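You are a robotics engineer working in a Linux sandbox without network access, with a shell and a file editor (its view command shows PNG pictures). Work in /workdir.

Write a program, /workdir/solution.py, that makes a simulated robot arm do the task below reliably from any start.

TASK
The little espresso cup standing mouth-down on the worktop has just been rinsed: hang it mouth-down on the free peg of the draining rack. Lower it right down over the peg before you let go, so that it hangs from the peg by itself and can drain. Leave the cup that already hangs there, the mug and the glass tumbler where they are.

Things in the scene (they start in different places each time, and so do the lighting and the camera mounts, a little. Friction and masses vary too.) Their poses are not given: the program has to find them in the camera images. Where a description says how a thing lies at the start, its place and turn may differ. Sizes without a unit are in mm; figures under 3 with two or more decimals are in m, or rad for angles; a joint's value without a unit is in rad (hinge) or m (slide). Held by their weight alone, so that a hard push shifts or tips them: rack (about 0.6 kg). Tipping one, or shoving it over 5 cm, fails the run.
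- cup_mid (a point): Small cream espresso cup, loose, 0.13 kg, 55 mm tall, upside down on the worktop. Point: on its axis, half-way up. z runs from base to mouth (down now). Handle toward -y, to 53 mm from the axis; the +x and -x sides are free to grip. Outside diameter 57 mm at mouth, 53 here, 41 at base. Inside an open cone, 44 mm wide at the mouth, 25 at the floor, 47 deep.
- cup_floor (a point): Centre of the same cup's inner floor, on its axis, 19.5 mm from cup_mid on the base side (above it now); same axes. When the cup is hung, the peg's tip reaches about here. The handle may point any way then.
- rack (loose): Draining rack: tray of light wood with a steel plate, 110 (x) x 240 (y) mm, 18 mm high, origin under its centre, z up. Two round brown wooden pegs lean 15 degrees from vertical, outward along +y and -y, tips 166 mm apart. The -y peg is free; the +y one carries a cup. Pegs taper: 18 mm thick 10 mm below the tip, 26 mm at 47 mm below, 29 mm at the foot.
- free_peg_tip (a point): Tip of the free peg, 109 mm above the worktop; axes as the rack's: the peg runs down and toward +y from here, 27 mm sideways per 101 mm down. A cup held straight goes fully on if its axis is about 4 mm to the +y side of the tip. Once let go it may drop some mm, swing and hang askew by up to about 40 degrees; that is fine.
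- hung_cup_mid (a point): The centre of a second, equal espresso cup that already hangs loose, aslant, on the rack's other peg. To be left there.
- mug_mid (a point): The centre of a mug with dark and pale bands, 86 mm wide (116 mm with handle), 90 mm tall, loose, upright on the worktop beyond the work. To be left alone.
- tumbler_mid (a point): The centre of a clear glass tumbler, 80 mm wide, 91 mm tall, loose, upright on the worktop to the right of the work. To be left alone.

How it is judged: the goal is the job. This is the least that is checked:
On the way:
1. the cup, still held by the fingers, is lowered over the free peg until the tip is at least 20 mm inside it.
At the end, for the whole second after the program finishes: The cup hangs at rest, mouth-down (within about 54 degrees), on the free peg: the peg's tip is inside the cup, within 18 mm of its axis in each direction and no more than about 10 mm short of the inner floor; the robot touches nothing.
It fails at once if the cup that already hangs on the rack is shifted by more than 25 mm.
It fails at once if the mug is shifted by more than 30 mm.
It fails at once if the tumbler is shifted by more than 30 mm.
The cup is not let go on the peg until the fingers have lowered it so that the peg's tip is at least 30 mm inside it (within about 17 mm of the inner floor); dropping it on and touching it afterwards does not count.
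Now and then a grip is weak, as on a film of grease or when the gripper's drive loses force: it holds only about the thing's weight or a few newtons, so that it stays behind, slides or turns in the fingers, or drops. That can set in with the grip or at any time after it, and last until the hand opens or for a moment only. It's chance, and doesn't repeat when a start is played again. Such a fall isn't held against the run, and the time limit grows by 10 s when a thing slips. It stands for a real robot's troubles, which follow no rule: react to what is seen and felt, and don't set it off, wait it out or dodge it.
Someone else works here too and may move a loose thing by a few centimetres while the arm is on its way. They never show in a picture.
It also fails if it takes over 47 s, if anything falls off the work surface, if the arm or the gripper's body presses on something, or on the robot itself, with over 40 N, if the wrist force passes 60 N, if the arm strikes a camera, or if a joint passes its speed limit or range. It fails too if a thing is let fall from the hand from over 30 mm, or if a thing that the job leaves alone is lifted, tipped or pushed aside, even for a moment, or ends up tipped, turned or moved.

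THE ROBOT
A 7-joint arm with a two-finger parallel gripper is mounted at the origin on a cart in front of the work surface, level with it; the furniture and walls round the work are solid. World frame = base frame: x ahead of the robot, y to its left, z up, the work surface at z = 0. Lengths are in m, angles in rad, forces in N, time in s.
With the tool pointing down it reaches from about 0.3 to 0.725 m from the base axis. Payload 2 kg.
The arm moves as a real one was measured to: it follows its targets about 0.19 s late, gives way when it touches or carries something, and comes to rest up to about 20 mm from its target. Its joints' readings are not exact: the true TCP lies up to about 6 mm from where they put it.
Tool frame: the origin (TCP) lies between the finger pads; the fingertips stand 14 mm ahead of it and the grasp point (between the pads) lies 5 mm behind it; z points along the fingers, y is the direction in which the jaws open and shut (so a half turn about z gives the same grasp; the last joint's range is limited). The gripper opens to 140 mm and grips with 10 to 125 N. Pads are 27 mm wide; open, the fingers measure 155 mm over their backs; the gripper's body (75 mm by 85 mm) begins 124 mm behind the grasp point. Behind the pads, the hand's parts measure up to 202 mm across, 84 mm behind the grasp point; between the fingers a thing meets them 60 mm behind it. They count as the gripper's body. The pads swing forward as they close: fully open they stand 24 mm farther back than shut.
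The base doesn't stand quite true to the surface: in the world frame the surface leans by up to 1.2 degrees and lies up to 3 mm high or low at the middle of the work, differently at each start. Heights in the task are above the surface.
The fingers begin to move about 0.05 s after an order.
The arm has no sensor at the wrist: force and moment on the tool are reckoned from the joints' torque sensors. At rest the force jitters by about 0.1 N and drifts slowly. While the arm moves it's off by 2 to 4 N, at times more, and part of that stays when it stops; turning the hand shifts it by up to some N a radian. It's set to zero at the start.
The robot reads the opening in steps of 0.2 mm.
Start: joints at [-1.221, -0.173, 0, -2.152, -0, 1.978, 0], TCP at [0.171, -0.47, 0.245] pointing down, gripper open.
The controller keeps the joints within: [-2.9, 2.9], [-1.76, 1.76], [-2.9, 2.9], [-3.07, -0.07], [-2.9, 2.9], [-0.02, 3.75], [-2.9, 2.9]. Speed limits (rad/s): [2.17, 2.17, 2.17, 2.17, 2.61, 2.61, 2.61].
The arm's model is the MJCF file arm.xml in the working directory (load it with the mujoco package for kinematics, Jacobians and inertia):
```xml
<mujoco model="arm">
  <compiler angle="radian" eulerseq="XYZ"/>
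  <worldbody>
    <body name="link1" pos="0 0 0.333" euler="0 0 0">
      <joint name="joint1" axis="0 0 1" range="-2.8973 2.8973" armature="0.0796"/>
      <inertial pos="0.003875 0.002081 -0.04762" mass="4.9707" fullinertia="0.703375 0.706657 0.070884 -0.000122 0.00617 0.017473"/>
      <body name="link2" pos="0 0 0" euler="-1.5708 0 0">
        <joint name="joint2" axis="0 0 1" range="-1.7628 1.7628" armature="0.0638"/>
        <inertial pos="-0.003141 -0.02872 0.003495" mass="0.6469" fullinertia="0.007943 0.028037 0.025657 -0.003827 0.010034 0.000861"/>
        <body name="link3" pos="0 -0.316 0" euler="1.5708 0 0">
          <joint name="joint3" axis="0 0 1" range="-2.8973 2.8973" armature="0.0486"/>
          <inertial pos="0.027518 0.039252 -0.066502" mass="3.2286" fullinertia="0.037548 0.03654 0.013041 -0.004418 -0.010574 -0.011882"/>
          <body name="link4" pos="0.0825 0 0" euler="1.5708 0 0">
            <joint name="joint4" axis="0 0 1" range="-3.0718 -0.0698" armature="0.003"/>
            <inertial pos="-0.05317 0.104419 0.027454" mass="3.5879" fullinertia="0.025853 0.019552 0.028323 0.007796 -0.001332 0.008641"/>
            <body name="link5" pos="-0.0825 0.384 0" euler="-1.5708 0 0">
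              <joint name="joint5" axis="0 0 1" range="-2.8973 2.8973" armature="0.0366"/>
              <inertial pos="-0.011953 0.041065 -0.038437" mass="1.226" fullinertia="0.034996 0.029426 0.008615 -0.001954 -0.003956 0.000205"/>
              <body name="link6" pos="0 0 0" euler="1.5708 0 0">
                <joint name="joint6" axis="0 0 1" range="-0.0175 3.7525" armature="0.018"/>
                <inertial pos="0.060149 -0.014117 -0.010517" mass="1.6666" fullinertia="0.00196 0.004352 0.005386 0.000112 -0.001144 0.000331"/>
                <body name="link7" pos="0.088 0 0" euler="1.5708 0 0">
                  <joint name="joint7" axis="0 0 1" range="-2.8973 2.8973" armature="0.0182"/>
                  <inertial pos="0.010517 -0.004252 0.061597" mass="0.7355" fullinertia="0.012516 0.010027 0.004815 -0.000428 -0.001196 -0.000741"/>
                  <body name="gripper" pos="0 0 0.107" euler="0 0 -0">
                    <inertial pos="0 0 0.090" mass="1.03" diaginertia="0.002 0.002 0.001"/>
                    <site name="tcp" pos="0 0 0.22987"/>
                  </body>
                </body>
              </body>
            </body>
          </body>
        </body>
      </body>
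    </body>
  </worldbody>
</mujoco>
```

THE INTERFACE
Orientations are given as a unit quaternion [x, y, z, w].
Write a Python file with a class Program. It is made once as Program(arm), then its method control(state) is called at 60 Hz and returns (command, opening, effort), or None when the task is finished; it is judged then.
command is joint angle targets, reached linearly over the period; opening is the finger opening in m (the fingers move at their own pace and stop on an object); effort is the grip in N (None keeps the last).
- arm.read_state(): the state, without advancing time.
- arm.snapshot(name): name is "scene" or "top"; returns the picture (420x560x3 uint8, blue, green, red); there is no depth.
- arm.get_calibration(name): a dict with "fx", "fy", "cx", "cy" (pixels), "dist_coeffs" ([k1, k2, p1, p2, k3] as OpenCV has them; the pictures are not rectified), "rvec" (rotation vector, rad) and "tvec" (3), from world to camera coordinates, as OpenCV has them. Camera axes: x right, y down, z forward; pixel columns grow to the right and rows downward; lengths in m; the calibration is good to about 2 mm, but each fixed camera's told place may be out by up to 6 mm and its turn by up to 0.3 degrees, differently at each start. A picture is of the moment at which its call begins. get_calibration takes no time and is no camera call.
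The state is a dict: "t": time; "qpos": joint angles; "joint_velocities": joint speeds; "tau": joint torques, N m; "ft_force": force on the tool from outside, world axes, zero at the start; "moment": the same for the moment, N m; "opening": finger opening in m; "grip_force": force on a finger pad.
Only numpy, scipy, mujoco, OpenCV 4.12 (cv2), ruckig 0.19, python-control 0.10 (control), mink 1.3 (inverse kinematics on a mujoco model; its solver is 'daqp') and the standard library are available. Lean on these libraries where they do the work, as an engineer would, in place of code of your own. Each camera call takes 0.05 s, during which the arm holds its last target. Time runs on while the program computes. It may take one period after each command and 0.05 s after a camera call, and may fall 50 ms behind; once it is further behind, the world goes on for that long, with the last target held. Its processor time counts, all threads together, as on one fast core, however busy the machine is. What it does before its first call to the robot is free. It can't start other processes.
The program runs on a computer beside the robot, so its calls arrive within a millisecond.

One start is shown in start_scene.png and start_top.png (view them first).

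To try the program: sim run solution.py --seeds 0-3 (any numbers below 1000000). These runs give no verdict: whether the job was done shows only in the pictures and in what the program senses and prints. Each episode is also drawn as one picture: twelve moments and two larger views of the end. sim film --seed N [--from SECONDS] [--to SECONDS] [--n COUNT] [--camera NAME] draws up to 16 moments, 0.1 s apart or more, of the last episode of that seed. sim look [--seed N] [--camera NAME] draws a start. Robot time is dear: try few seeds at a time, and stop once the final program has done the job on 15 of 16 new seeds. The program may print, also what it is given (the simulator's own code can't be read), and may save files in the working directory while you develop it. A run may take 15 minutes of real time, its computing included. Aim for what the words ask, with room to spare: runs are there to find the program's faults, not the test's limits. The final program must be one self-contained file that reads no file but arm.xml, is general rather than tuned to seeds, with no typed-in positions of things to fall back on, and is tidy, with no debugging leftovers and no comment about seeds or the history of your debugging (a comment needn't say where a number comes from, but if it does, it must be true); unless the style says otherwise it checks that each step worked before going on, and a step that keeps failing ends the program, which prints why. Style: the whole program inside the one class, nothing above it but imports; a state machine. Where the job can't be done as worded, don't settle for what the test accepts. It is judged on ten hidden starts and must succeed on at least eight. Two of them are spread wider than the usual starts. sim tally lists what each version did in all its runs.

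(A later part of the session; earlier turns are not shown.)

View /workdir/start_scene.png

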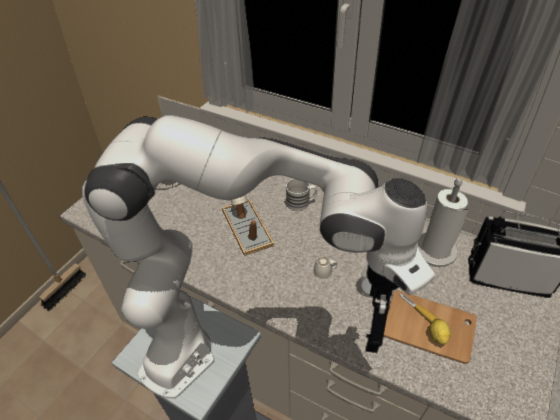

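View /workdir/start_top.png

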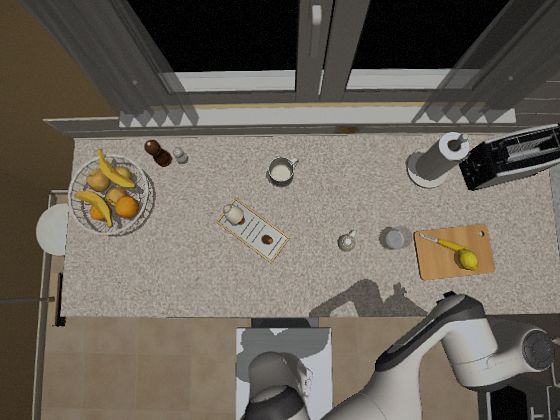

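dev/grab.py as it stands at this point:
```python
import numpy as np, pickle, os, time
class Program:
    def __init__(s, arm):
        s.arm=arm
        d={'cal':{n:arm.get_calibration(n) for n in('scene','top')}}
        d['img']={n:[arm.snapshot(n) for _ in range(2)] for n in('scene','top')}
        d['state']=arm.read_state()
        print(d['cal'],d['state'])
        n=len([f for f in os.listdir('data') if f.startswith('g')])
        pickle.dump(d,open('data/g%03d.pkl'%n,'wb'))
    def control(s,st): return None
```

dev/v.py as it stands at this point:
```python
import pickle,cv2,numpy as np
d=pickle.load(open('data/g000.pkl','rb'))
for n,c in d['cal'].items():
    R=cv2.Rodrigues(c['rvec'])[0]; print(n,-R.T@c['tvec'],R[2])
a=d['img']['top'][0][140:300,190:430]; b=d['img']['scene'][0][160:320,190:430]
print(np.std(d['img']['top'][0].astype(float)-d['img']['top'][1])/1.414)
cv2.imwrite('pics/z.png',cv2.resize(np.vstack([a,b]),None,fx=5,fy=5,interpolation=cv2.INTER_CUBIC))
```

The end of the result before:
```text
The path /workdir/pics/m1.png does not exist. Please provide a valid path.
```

```bash
cd /workdir; ls pics; sim look --seed 0 --camera top; python - <<'E'
import cv2,numpy as np,pickle
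cv2.imwrite('looks/top_0.png',pickle.load(open('data/g000.pkl','rb'))['img']['top'][0])
for k in range(2):
    ims=[cv2.imread(f'looks/top_{i}.png')[120:330,150:450] for i in range(20*k,20*k+20)]
    cv2.imwrite(f'pics/m{k}.png',cv2.resize(np.vstack([np.hstack(ims[4*r:4*r+4]) for r in range(5)]),None,fx=1.5,fy=1.5,interpolation=cv2.INTER_CUBIC))
E
```

View /workdir/pics/m0.png

View /workdir/pics/m1.png

```text
look_40.png
look_41.png
look_42.png
z.png
picture: /workdir/pics/look_43.png
```

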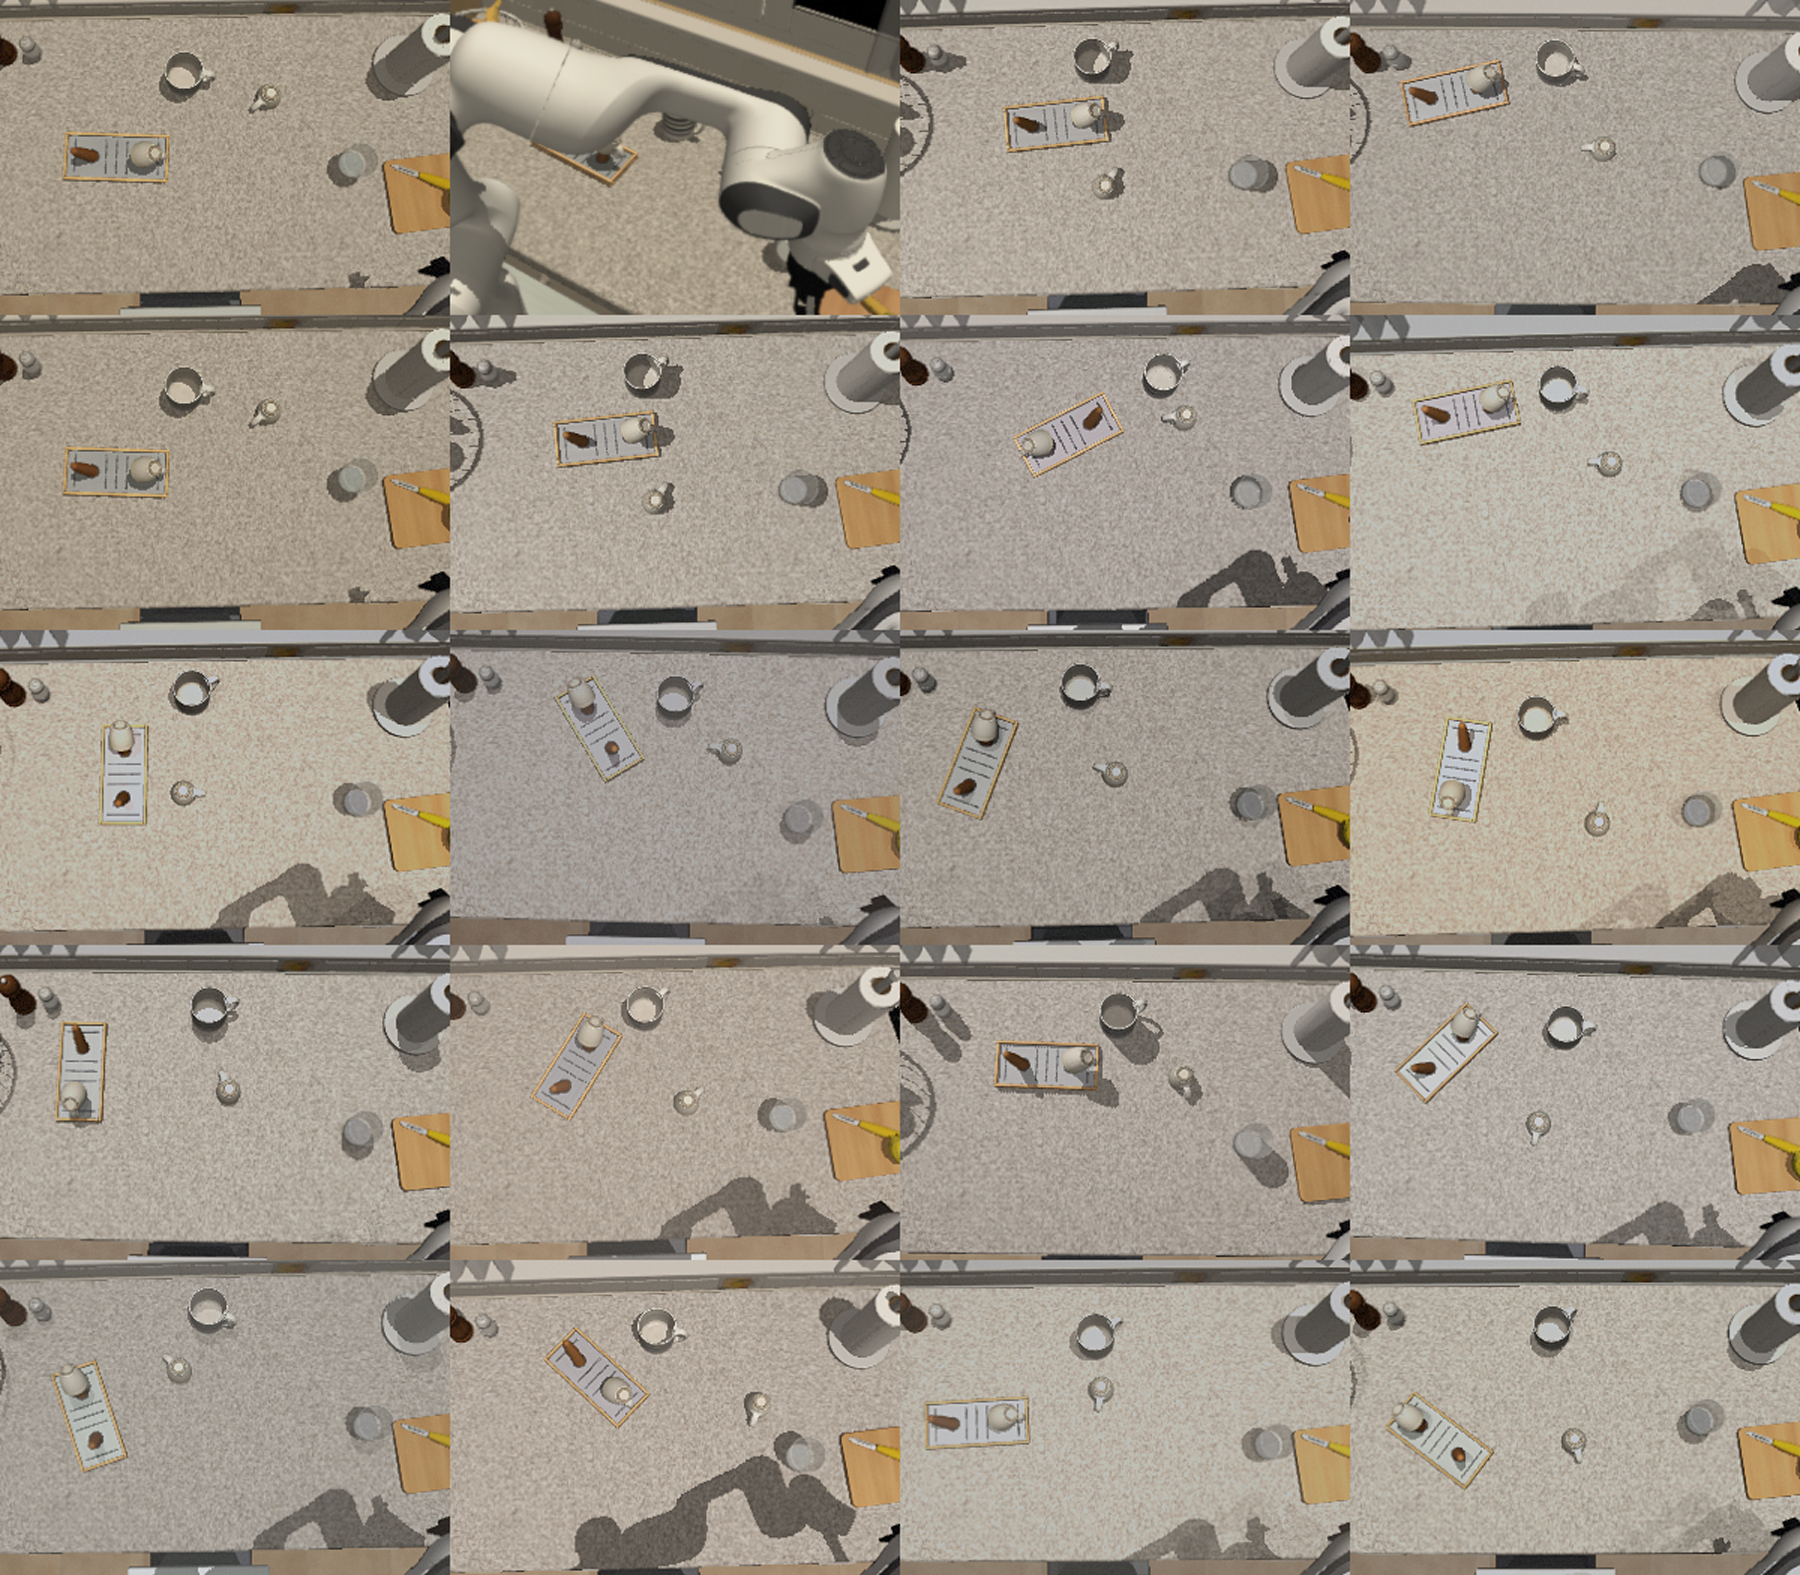

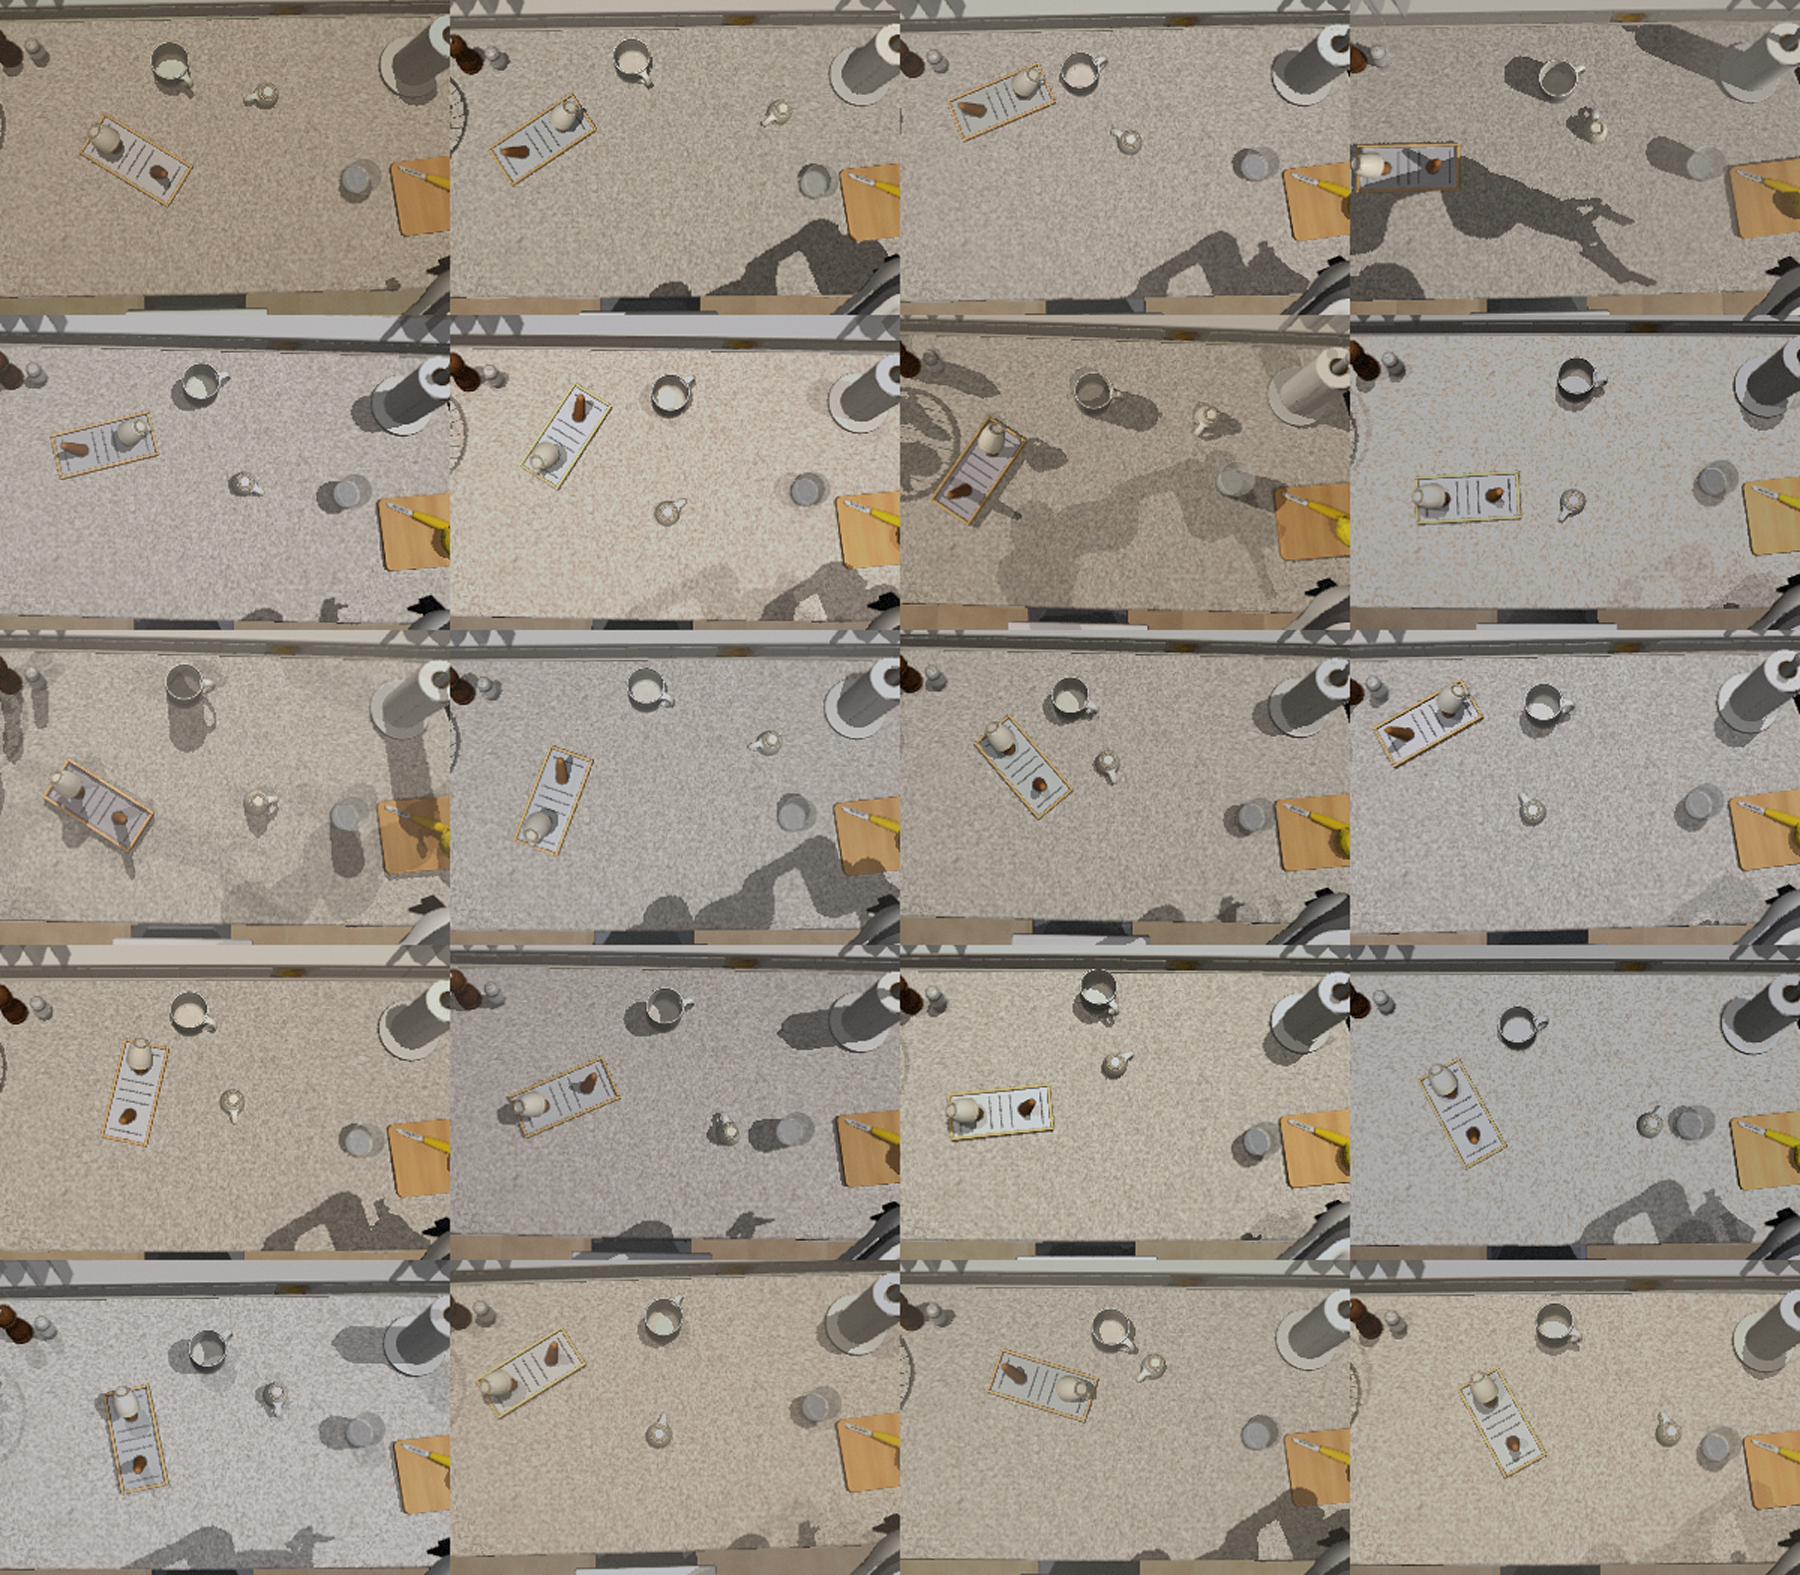

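```bash
cd /workdir; cat > dev/probe.py <<'E'
import numpy as np, pickle, os, mujoco
from scipy.spatial.transform import Rotation as Rot
class Program:
    def __init__(s, arm):
        s.arm=arm; s.m=mujoco.MjModel.from_xml_path('arm.xml'); s.d=mujoco.MjData(s.m)
        s.log=[]; s.shots=[]; s.g=s.run(); s.o=0.14
    def fk(s,q):
        s.d.qpos[:]=q; mujoco.mj_kinematics(s.m,s.d); mujoco.mj_comPos(s.m,s.d)
        return s.d.site_xpos[0].copy(), s.d.site_xmat[0].reshape(3,3).copy()
    def ik(s,p,R,q):
        q=q.copy(); J=np.zeros((6,7))
        for i in range(30):
            a,B=s.fk(q); e=np.r_[p-a,Rot.from_matrix(R@B.T).as_rotvec()]
            if np.abs(e).max()<1e-5: break
            mujoco.mj_jacSite(s.m,s.d,J[:3],J[3:],0); q+=np.linalg.pinv(J)@e
        return q
    def mv(s,p,R,T):
        p0,R0=s.fk(s.q); w=Rot.from_matrix(R@R0.T).as_rotvec(); n=int(T*60)
        for i in range(1,n+1):
            u=i/n; u=u**3*(10-15*u+6*u*u)
            s.q=s.ik(p0+u*(np.array(p)-p0),Rot.from_rotvec(u*w).as_matrix()@R0,s.q); yield
    def wait(s,T):
        for i in range(int(T*60)): yield
    def shot(s):
        s.shots.append((s.arm.read_state(),{n:s.arm.snapshot(n) for n in('scene','top')}))
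    def run(s):
        s.q=s.st['qpos'].copy(); s.shot()
        p,R=s.fk(s.q); print(p,R)
        Rz=lambda a:Rot.from_euler('z',a).as_matrix()
        D=np.diag([1,-1,-1.])
        yield from s.mv([.5,-.1,.2],Rz(-1.0)@D,2); yield from s.wait(1.5); s.shot()
        s.o=0.09
        yield from s.mv([.5,-.1,.12],Rz(-1.0)@D,1); yield from s.wait(1.5); s.shot()
        s.o=0.053
        yield from s.mv([.45,.2,.22],Rz(0)@D,1.5); yield from s.wait(1.5); s.shot()
        yield from s.mv([.45,.2,.22],Rot.from_euler('y',-.5).as_matrix()@D,1.); yield from s.wait(1.); s.shot()
        yield from s.mv([.45,.2,.22],D,1.); yield from s.wait(1.)
        for k in range(120):
            s.q=s.ik(np.array([.45,.2,.22-k*.02/60]),D,s.q); yield
        yield from s.wait(1)
        for k in range(120):
            s.q=s.ik(np.array([.45+k*.005/60,.2,.18]),D,s.q); yield
        yield from s.wait(.5)
        n=len([f for f in os.listdir('data') if f.startswith('p')])
        pickle.dump(dict(log=s.log,shots=s.shots,cal={n:s.arm.get_calibration(n) for n in('scene','top')}),open('data/p%03d.pkl'%n,'wb'))
    def control(s,st):
        s.st=st
        try: next(s.g)
        except StopIteration: return None
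        s.log.append((st,s.q.copy(),s.fk(s.q)[0],s.fk(st['qpos'])[0]))
        return s.q,s.o,40
E
sim run dev/probe.py --seeds 0; python -c "import matplotlib; print('mpl')"; python -c "
import mujoco
m=mujoco.MjModel.from_xml_path('arm.xml'); print(mujoco.__version__); mujoco.Renderer(m)" 2>&1 | tail -1; ls pics
```

```bash
cd /workdir; sed -i "s/        print(d\['cal'\].*//; s/range(2)/range(1)/" dev/grab.py; sim run dev/grab.py --seeds 2-27 | tail -3; ls data
```

```text
seed 0: ran (20.3 s)
  peaks (forces smoothed over 0.04 s; joint_speed as a share of its limit): {'wrist_N': 1.84, 'joint_speed': 0.41}
  printed:
    [ 0.17117787 -0.46921945  0.24253834] [[ 3.42697228e-01 -9.39444220e-01 -1.77979815e-03]
     [-9.39431477e-01 -3.42701849e-01  4.89309604e-03]
     [-5.20673091e-03 -4.85204495e-06 -9.99986445e-01]]
seed 0 drawn, picture: /workdir/pics/film_3_0.png
1 run
mpl
3.10.0
film_3_0.png
look_40.png
look_41.png
look_42.png
look_43.png
m0.png
m1.png
z.png
```

```text
seed 27: ran (1.4 s)
  peaks (forces smoothed over 0.04 s; joint_speed as a share of its limit): {'wrist_N': 0.08, 'joint_speed': 0.0}
26 run
g000.pkl
g001.pkl
g002.pkl
g003.pkl
g004.pkl
g005.pkl
g006.pkl
g007.pkl
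g008.pkl
g009.pkl
g010.pkl
g011.pkl
g012.pkl
g013.pkl
g014.pkl
g015.pkl
g016.pkl
g017.pkl
g018.pkl
g019.pkl
g020.pkl
g021.pkl
g022.pkl
g023.pkl
g024.pkl
g025.pkl
g026.pkl
g027.pkl
p000.pkl
```

```bash
cd /workdir; cat > dev/v.py <<'E'
import pickle,cv2,numpy as np,matplotlib.pyplot as plt
d=pickle.load(open('data/p000.pkl','rb'))
L=d['log'];t=np.array([l[0]['t'] for l in L])
f,a=plt.subplots(5,1,figsize=(16,14))
a[0].plot(t,[l[3] for l in L]);a[0].plot(t,[l[2] for l in L],':')
a[1].plot(t,[1e3*(l[3]-l[2]) for l in L]);a[1].set_ylim(-25,25)
a[2].plot(t,[l[0]['qpos']-l[1] for l in L]);a[2].set_ylim(-.03,.03);a[2].legend(range(1,8))
a[3].plot(t,[l[0]['ft_force'] for l in L]);a[4].plot(t,[l[0]['opening'] for l in L])
for x in a:x.grid()
plt.tight_layout();plt.savefig('pics/p.png')
cv2.imwrite('pics/z.png',cv2.resize(np.vstack([np.hstack([s[1]['top'][100:320,130:400],s[1]['scene'][100:320,130:400]]) for s in d['shots'][1:]]),None,fx=2.2,fy=2.2,interpolation=cv2.INTER_CUBIC))
E
python dev/v.py; env | grep -i gl
```

View /workdir/pics/p.png

View /workdir/pics/z.png

View /workdir/pics/film_3_0.png

```text
MUJOCO_GL=disable
```

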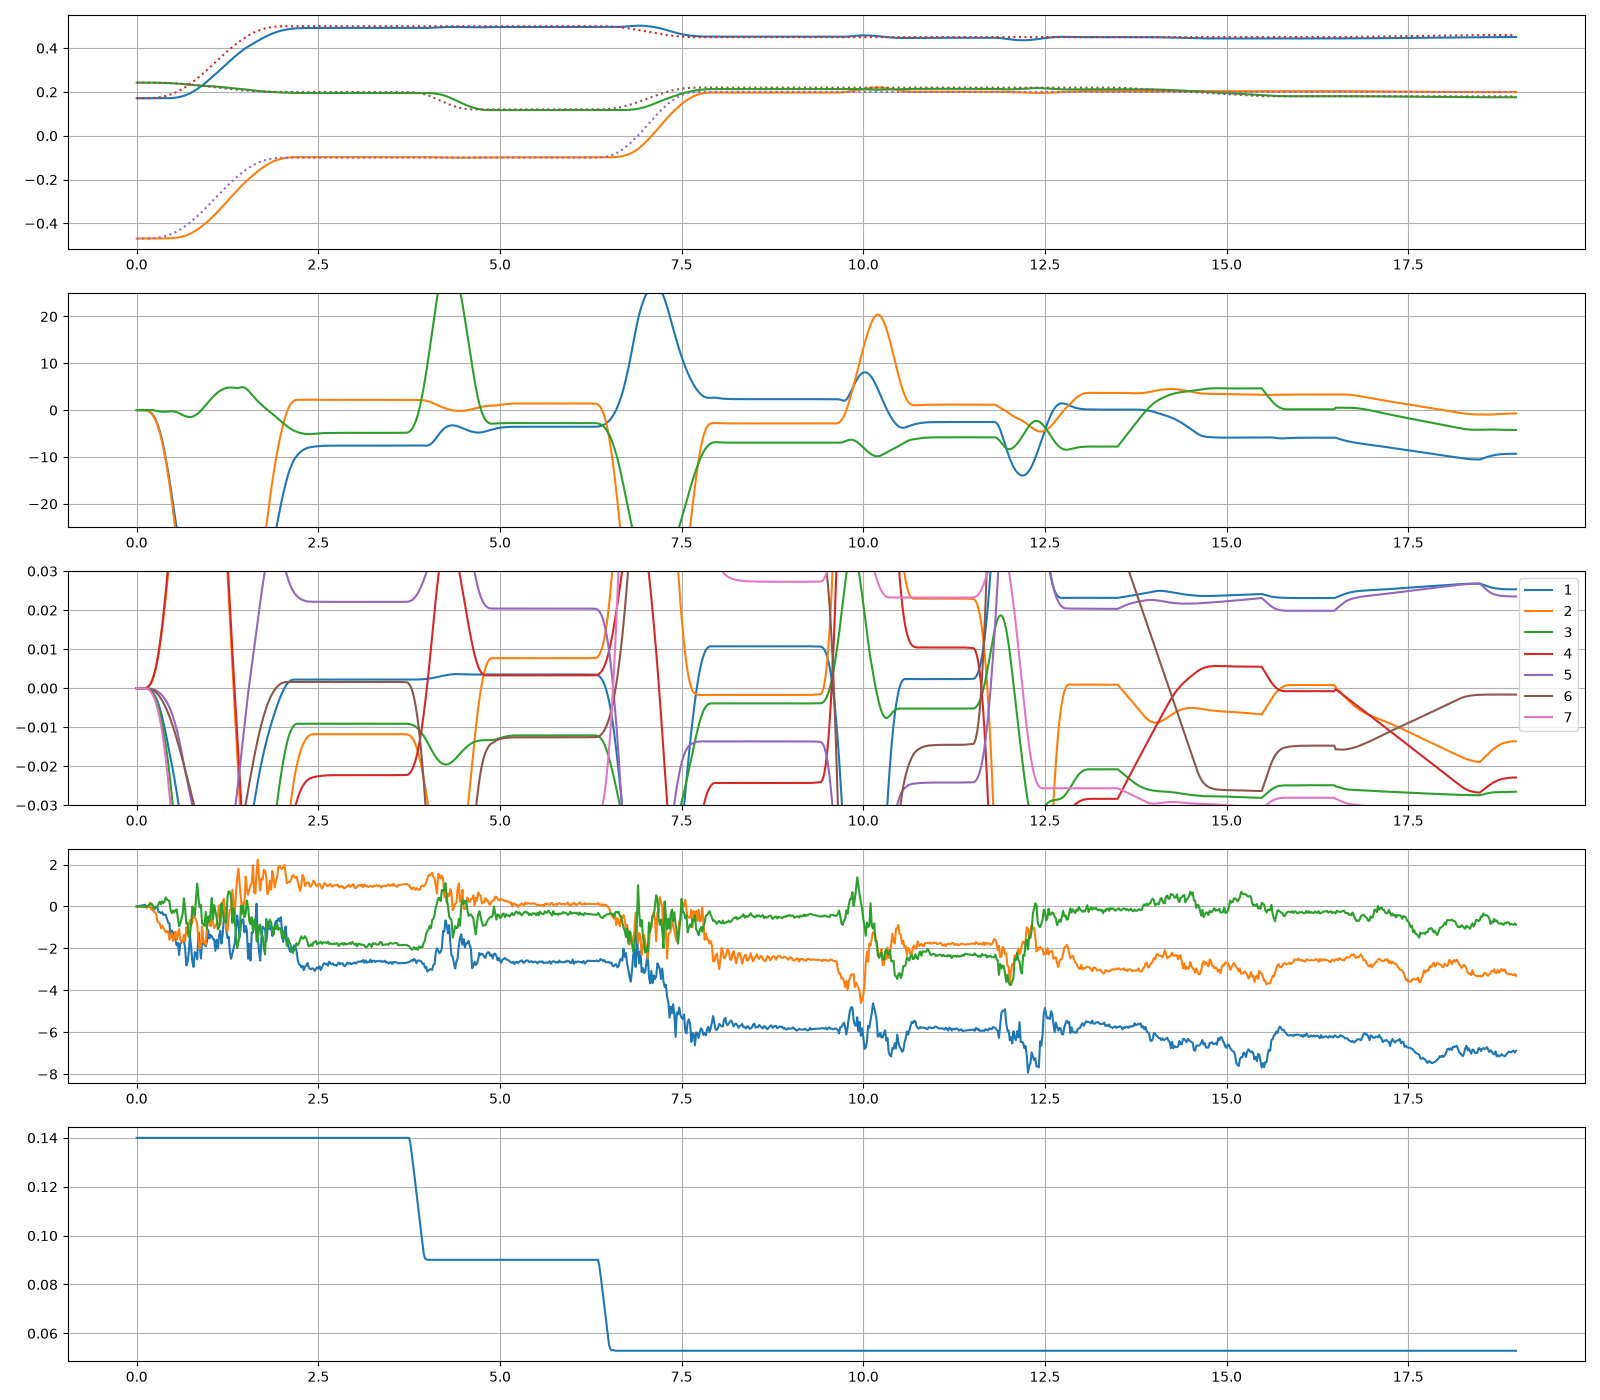

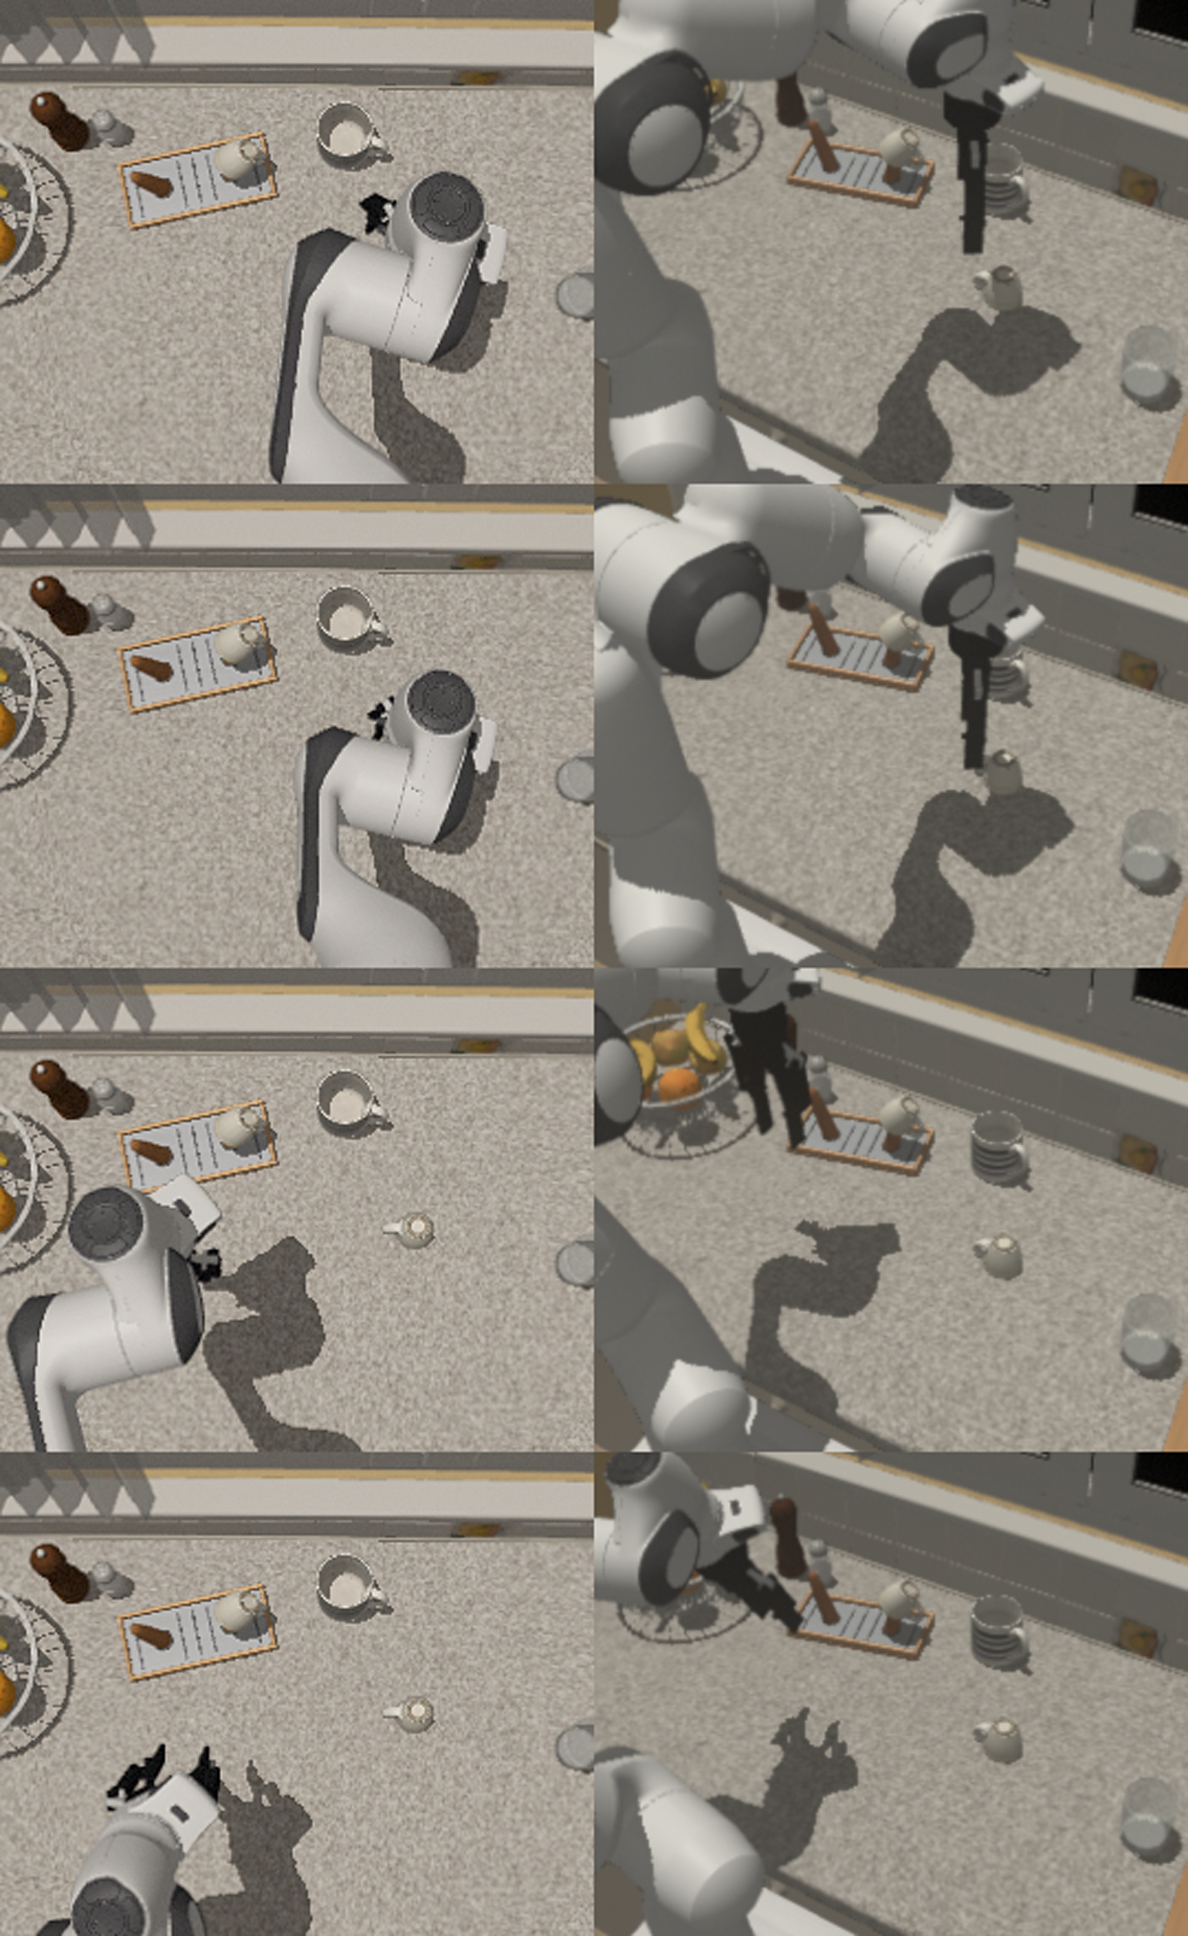

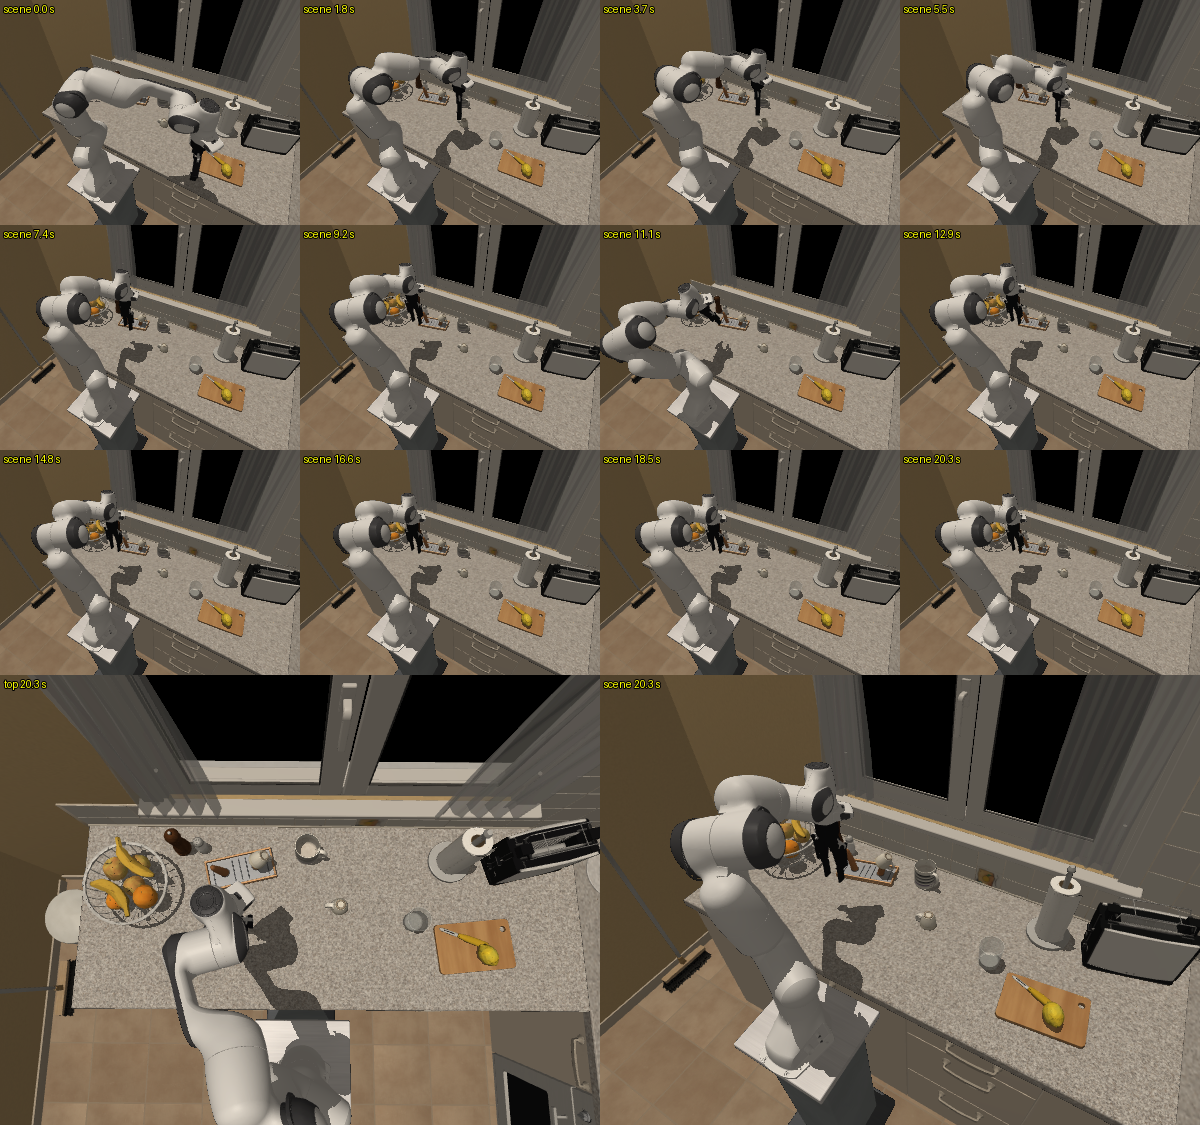

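```bash
cd /workdir; cat > dev/ident.py <<'E'
import pickle,numpy as np,mujoco
from scipy.signal import savgol_filter
d=pickle.load(open('data/p000.pkl','rb'));L=d['log']
t=np.array([l[0]['t'] for l in L]);q=np.array([l[0]['qpos'] for l in L]);v=np.array([l[0]['joint_velocities'] for l in L]);c=np.array([l[1] for l in L])
m=mujoco.MjModel.from_xml_path('arm.xml');D=mujoco.MjData(m);m.opt.gravity[:]=0
a=savgol_filter(v,9,2,deriv=1,delta=1/60,axis=0);v=savgol_filter(v,7,2,axis=0)
for dl in (0.0167,.033,.05,.067,.083,.1):
  cd=np.array([np.interp(t-dl,t,c[:,j]) for j in range(7)]).T
  A=[];b=[]
  for i in range(len(t)):
    D.qpos[:]=q[i];D.qvel[:]=v[i];D.qacc[:]=a[i];mujoco.mj_inverse(m,D);J=np.zeros((6,7));mujoco.mj_jacSite(m,D,J[:3],J[3:],0)
    Jf=np.zeros((6,7));mujoco.mj_jacBody(m,D,Jf[:3],Jf[3:],8)
    J=Jf
    e=cd[i]-q[i]
    K=np.diag([40,30,50,25,35,25,10])+J.T@np.diag([400]*3+[15]*3)@J
    row=np.c_[np.diag(v[i]),J[:3].T@J[:3]@v[i],J[3:].T@J[3:]@v[i],np.diag(np.sign(v[i])),D.qfrc_inverse,-J[:3].T@J[:3]@e,-J[3:].T@J[3:]@e,np.eye(7)]
    ok=np.abs(v[i])>.02
    A.append(row[ok]);b.append((K@e)[ok])
  A=np.vstack(A);b=np.concatenate(b);x=np.linalg.lstsq(A,b,rcond=None)[0]
  print(dl,np.std(A@x-b).round(3),np.std(b).round(2),np.round(x,2))
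E
python dev/ident.py
cat > dev/v.py <<'E'
import pickle,cv2,numpy as np
d=pickle.load(open('data/p000.pkl','rb'))
s=d['shots'][3][1]
ims=[s['top'][185:225,298:338],s['scene'][212:252,294:334],s['scene'][155:195,215:255],s['scene'][150:190,250:290]]
g=pickle.load(open('data/g000.pkl','rb'))['img']['top'][0]
ims+=[g[165:205,307:347],g[203:243,228:268],g[203:243,188:228],cv2.imread('start_top.png')[222:262,327:367]]
ims=[cv2.resize(i,None,fx=11,fy=11,interpolation=cv2.INTER_NEAREST) for i in ims]
cv2.imwrite('pics/z.png',np.vstack([np.hstack(ims[:4]),np.hstack(ims[4:])]))
E
python dev/v.py
```

View /workdir/pics/z.png

```text
0.0167 0.362 6.33 [ 6.4100e+00  6.6700e+00  1.0340e+01  6.4200e+00  5.7900e+00  4.0800e+00
  1.7900e+00  4.0190e+01  1.6400e+00  1.2300e+00  1.1400e+00  7.1000e-01
  9.7000e-01  7.6000e-01  6.6000e-01  4.5000e-01  1.4800e+00 -1.2548e+02
 -6.6800e+00  2.0000e-02 -1.0300e+00  3.3000e-01  9.9000e-01  1.0000e-02
 -1.1000e-01 -3.0000e-02]
0.033 0.285 5.84 [ 6.140e+00  6.650e+00  9.390e+00  6.250e+00  5.160e+00  3.730e+00
  1.670e+00  4.339e+01  1.850e+00  1.180e+00  1.150e+00  7.900e-01
  1.000e+00  7.700e-01  6.700e-01  4.800e-01  1.450e+00 -7.981e+01
 -4.650e+00 -2.000e-02 -1.130e+00  2.900e-01  1.080e+00 -0.000e+00
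 -8.000e-02 -4.000e-02]
0.05 0.207 5.32 [ 5.880e+00  6.630e+00  8.370e+00  6.050e+00  4.500e+00  3.340e+00
  1.530e+00  4.488e+01  2.000e+00  1.130e+00  1.150e+00  8.600e-01
  1.020e+00  7.800e-01  6.800e-01  5.000e-01  1.390e+00 -3.507e+01
 -2.610e+00 -8.000e-02 -1.230e+00  2.400e-01  1.160e+00 -1.000e-02
 -6.000e-02 -4.000e-02]
0.067 0.14 4.81 [ 5.65e+00  6.58e+00  7.37e+00  5.81e+00  3.90e+00  2.94e+00  1.38e+00
  4.27e+01  1.98e+00  1.07e+00  1.12e+00  9.20e-01  1.03e+00  7.80e-01
  6.90e-01  5.20e-01  1.26e+00 -8.48e+00 -1.33e+00 -1.80e-01 -1.29e+00
  1.70e-01  1.19e+00 -2.00e-02 -4.00e-02 -4.00e-02]
0.083 0.102 4.33 [ 5.460e+00  6.440e+00  6.500e+00  5.520e+00  3.460e+00  2.560e+00
  1.210e+00  3.630e+01  1.750e+00  9.800e-01  1.040e+00  9.400e-01
  9.800e-01  7.500e-01  6.800e-01  5.200e-01  1.080e+00 -1.579e+01
 -1.520e+00 -2.900e-01 -1.260e+00  1.000e-01  1.140e+00 -2.000e-02
 -5.000e-02 -4.000e-02]
0.1 0.104 3.83 [ 5.230e+00  6.170e+00  5.670e+00  5.110e+00  3.120e+00  2.180e+00
  1.010e+00  2.592e+01  1.330e+00  8.600e-01  9.200e-01  9.000e-01
  8.900e-01  7.200e-01  6.700e-01  5.000e-01  8.400e-01 -6.325e+01
 -3.290e+00 -4.000e-01 -1.150e+00  5.000e-02  9.900e-01 -2.000e-02
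 -7.000e-02 -4.000e-02]
```

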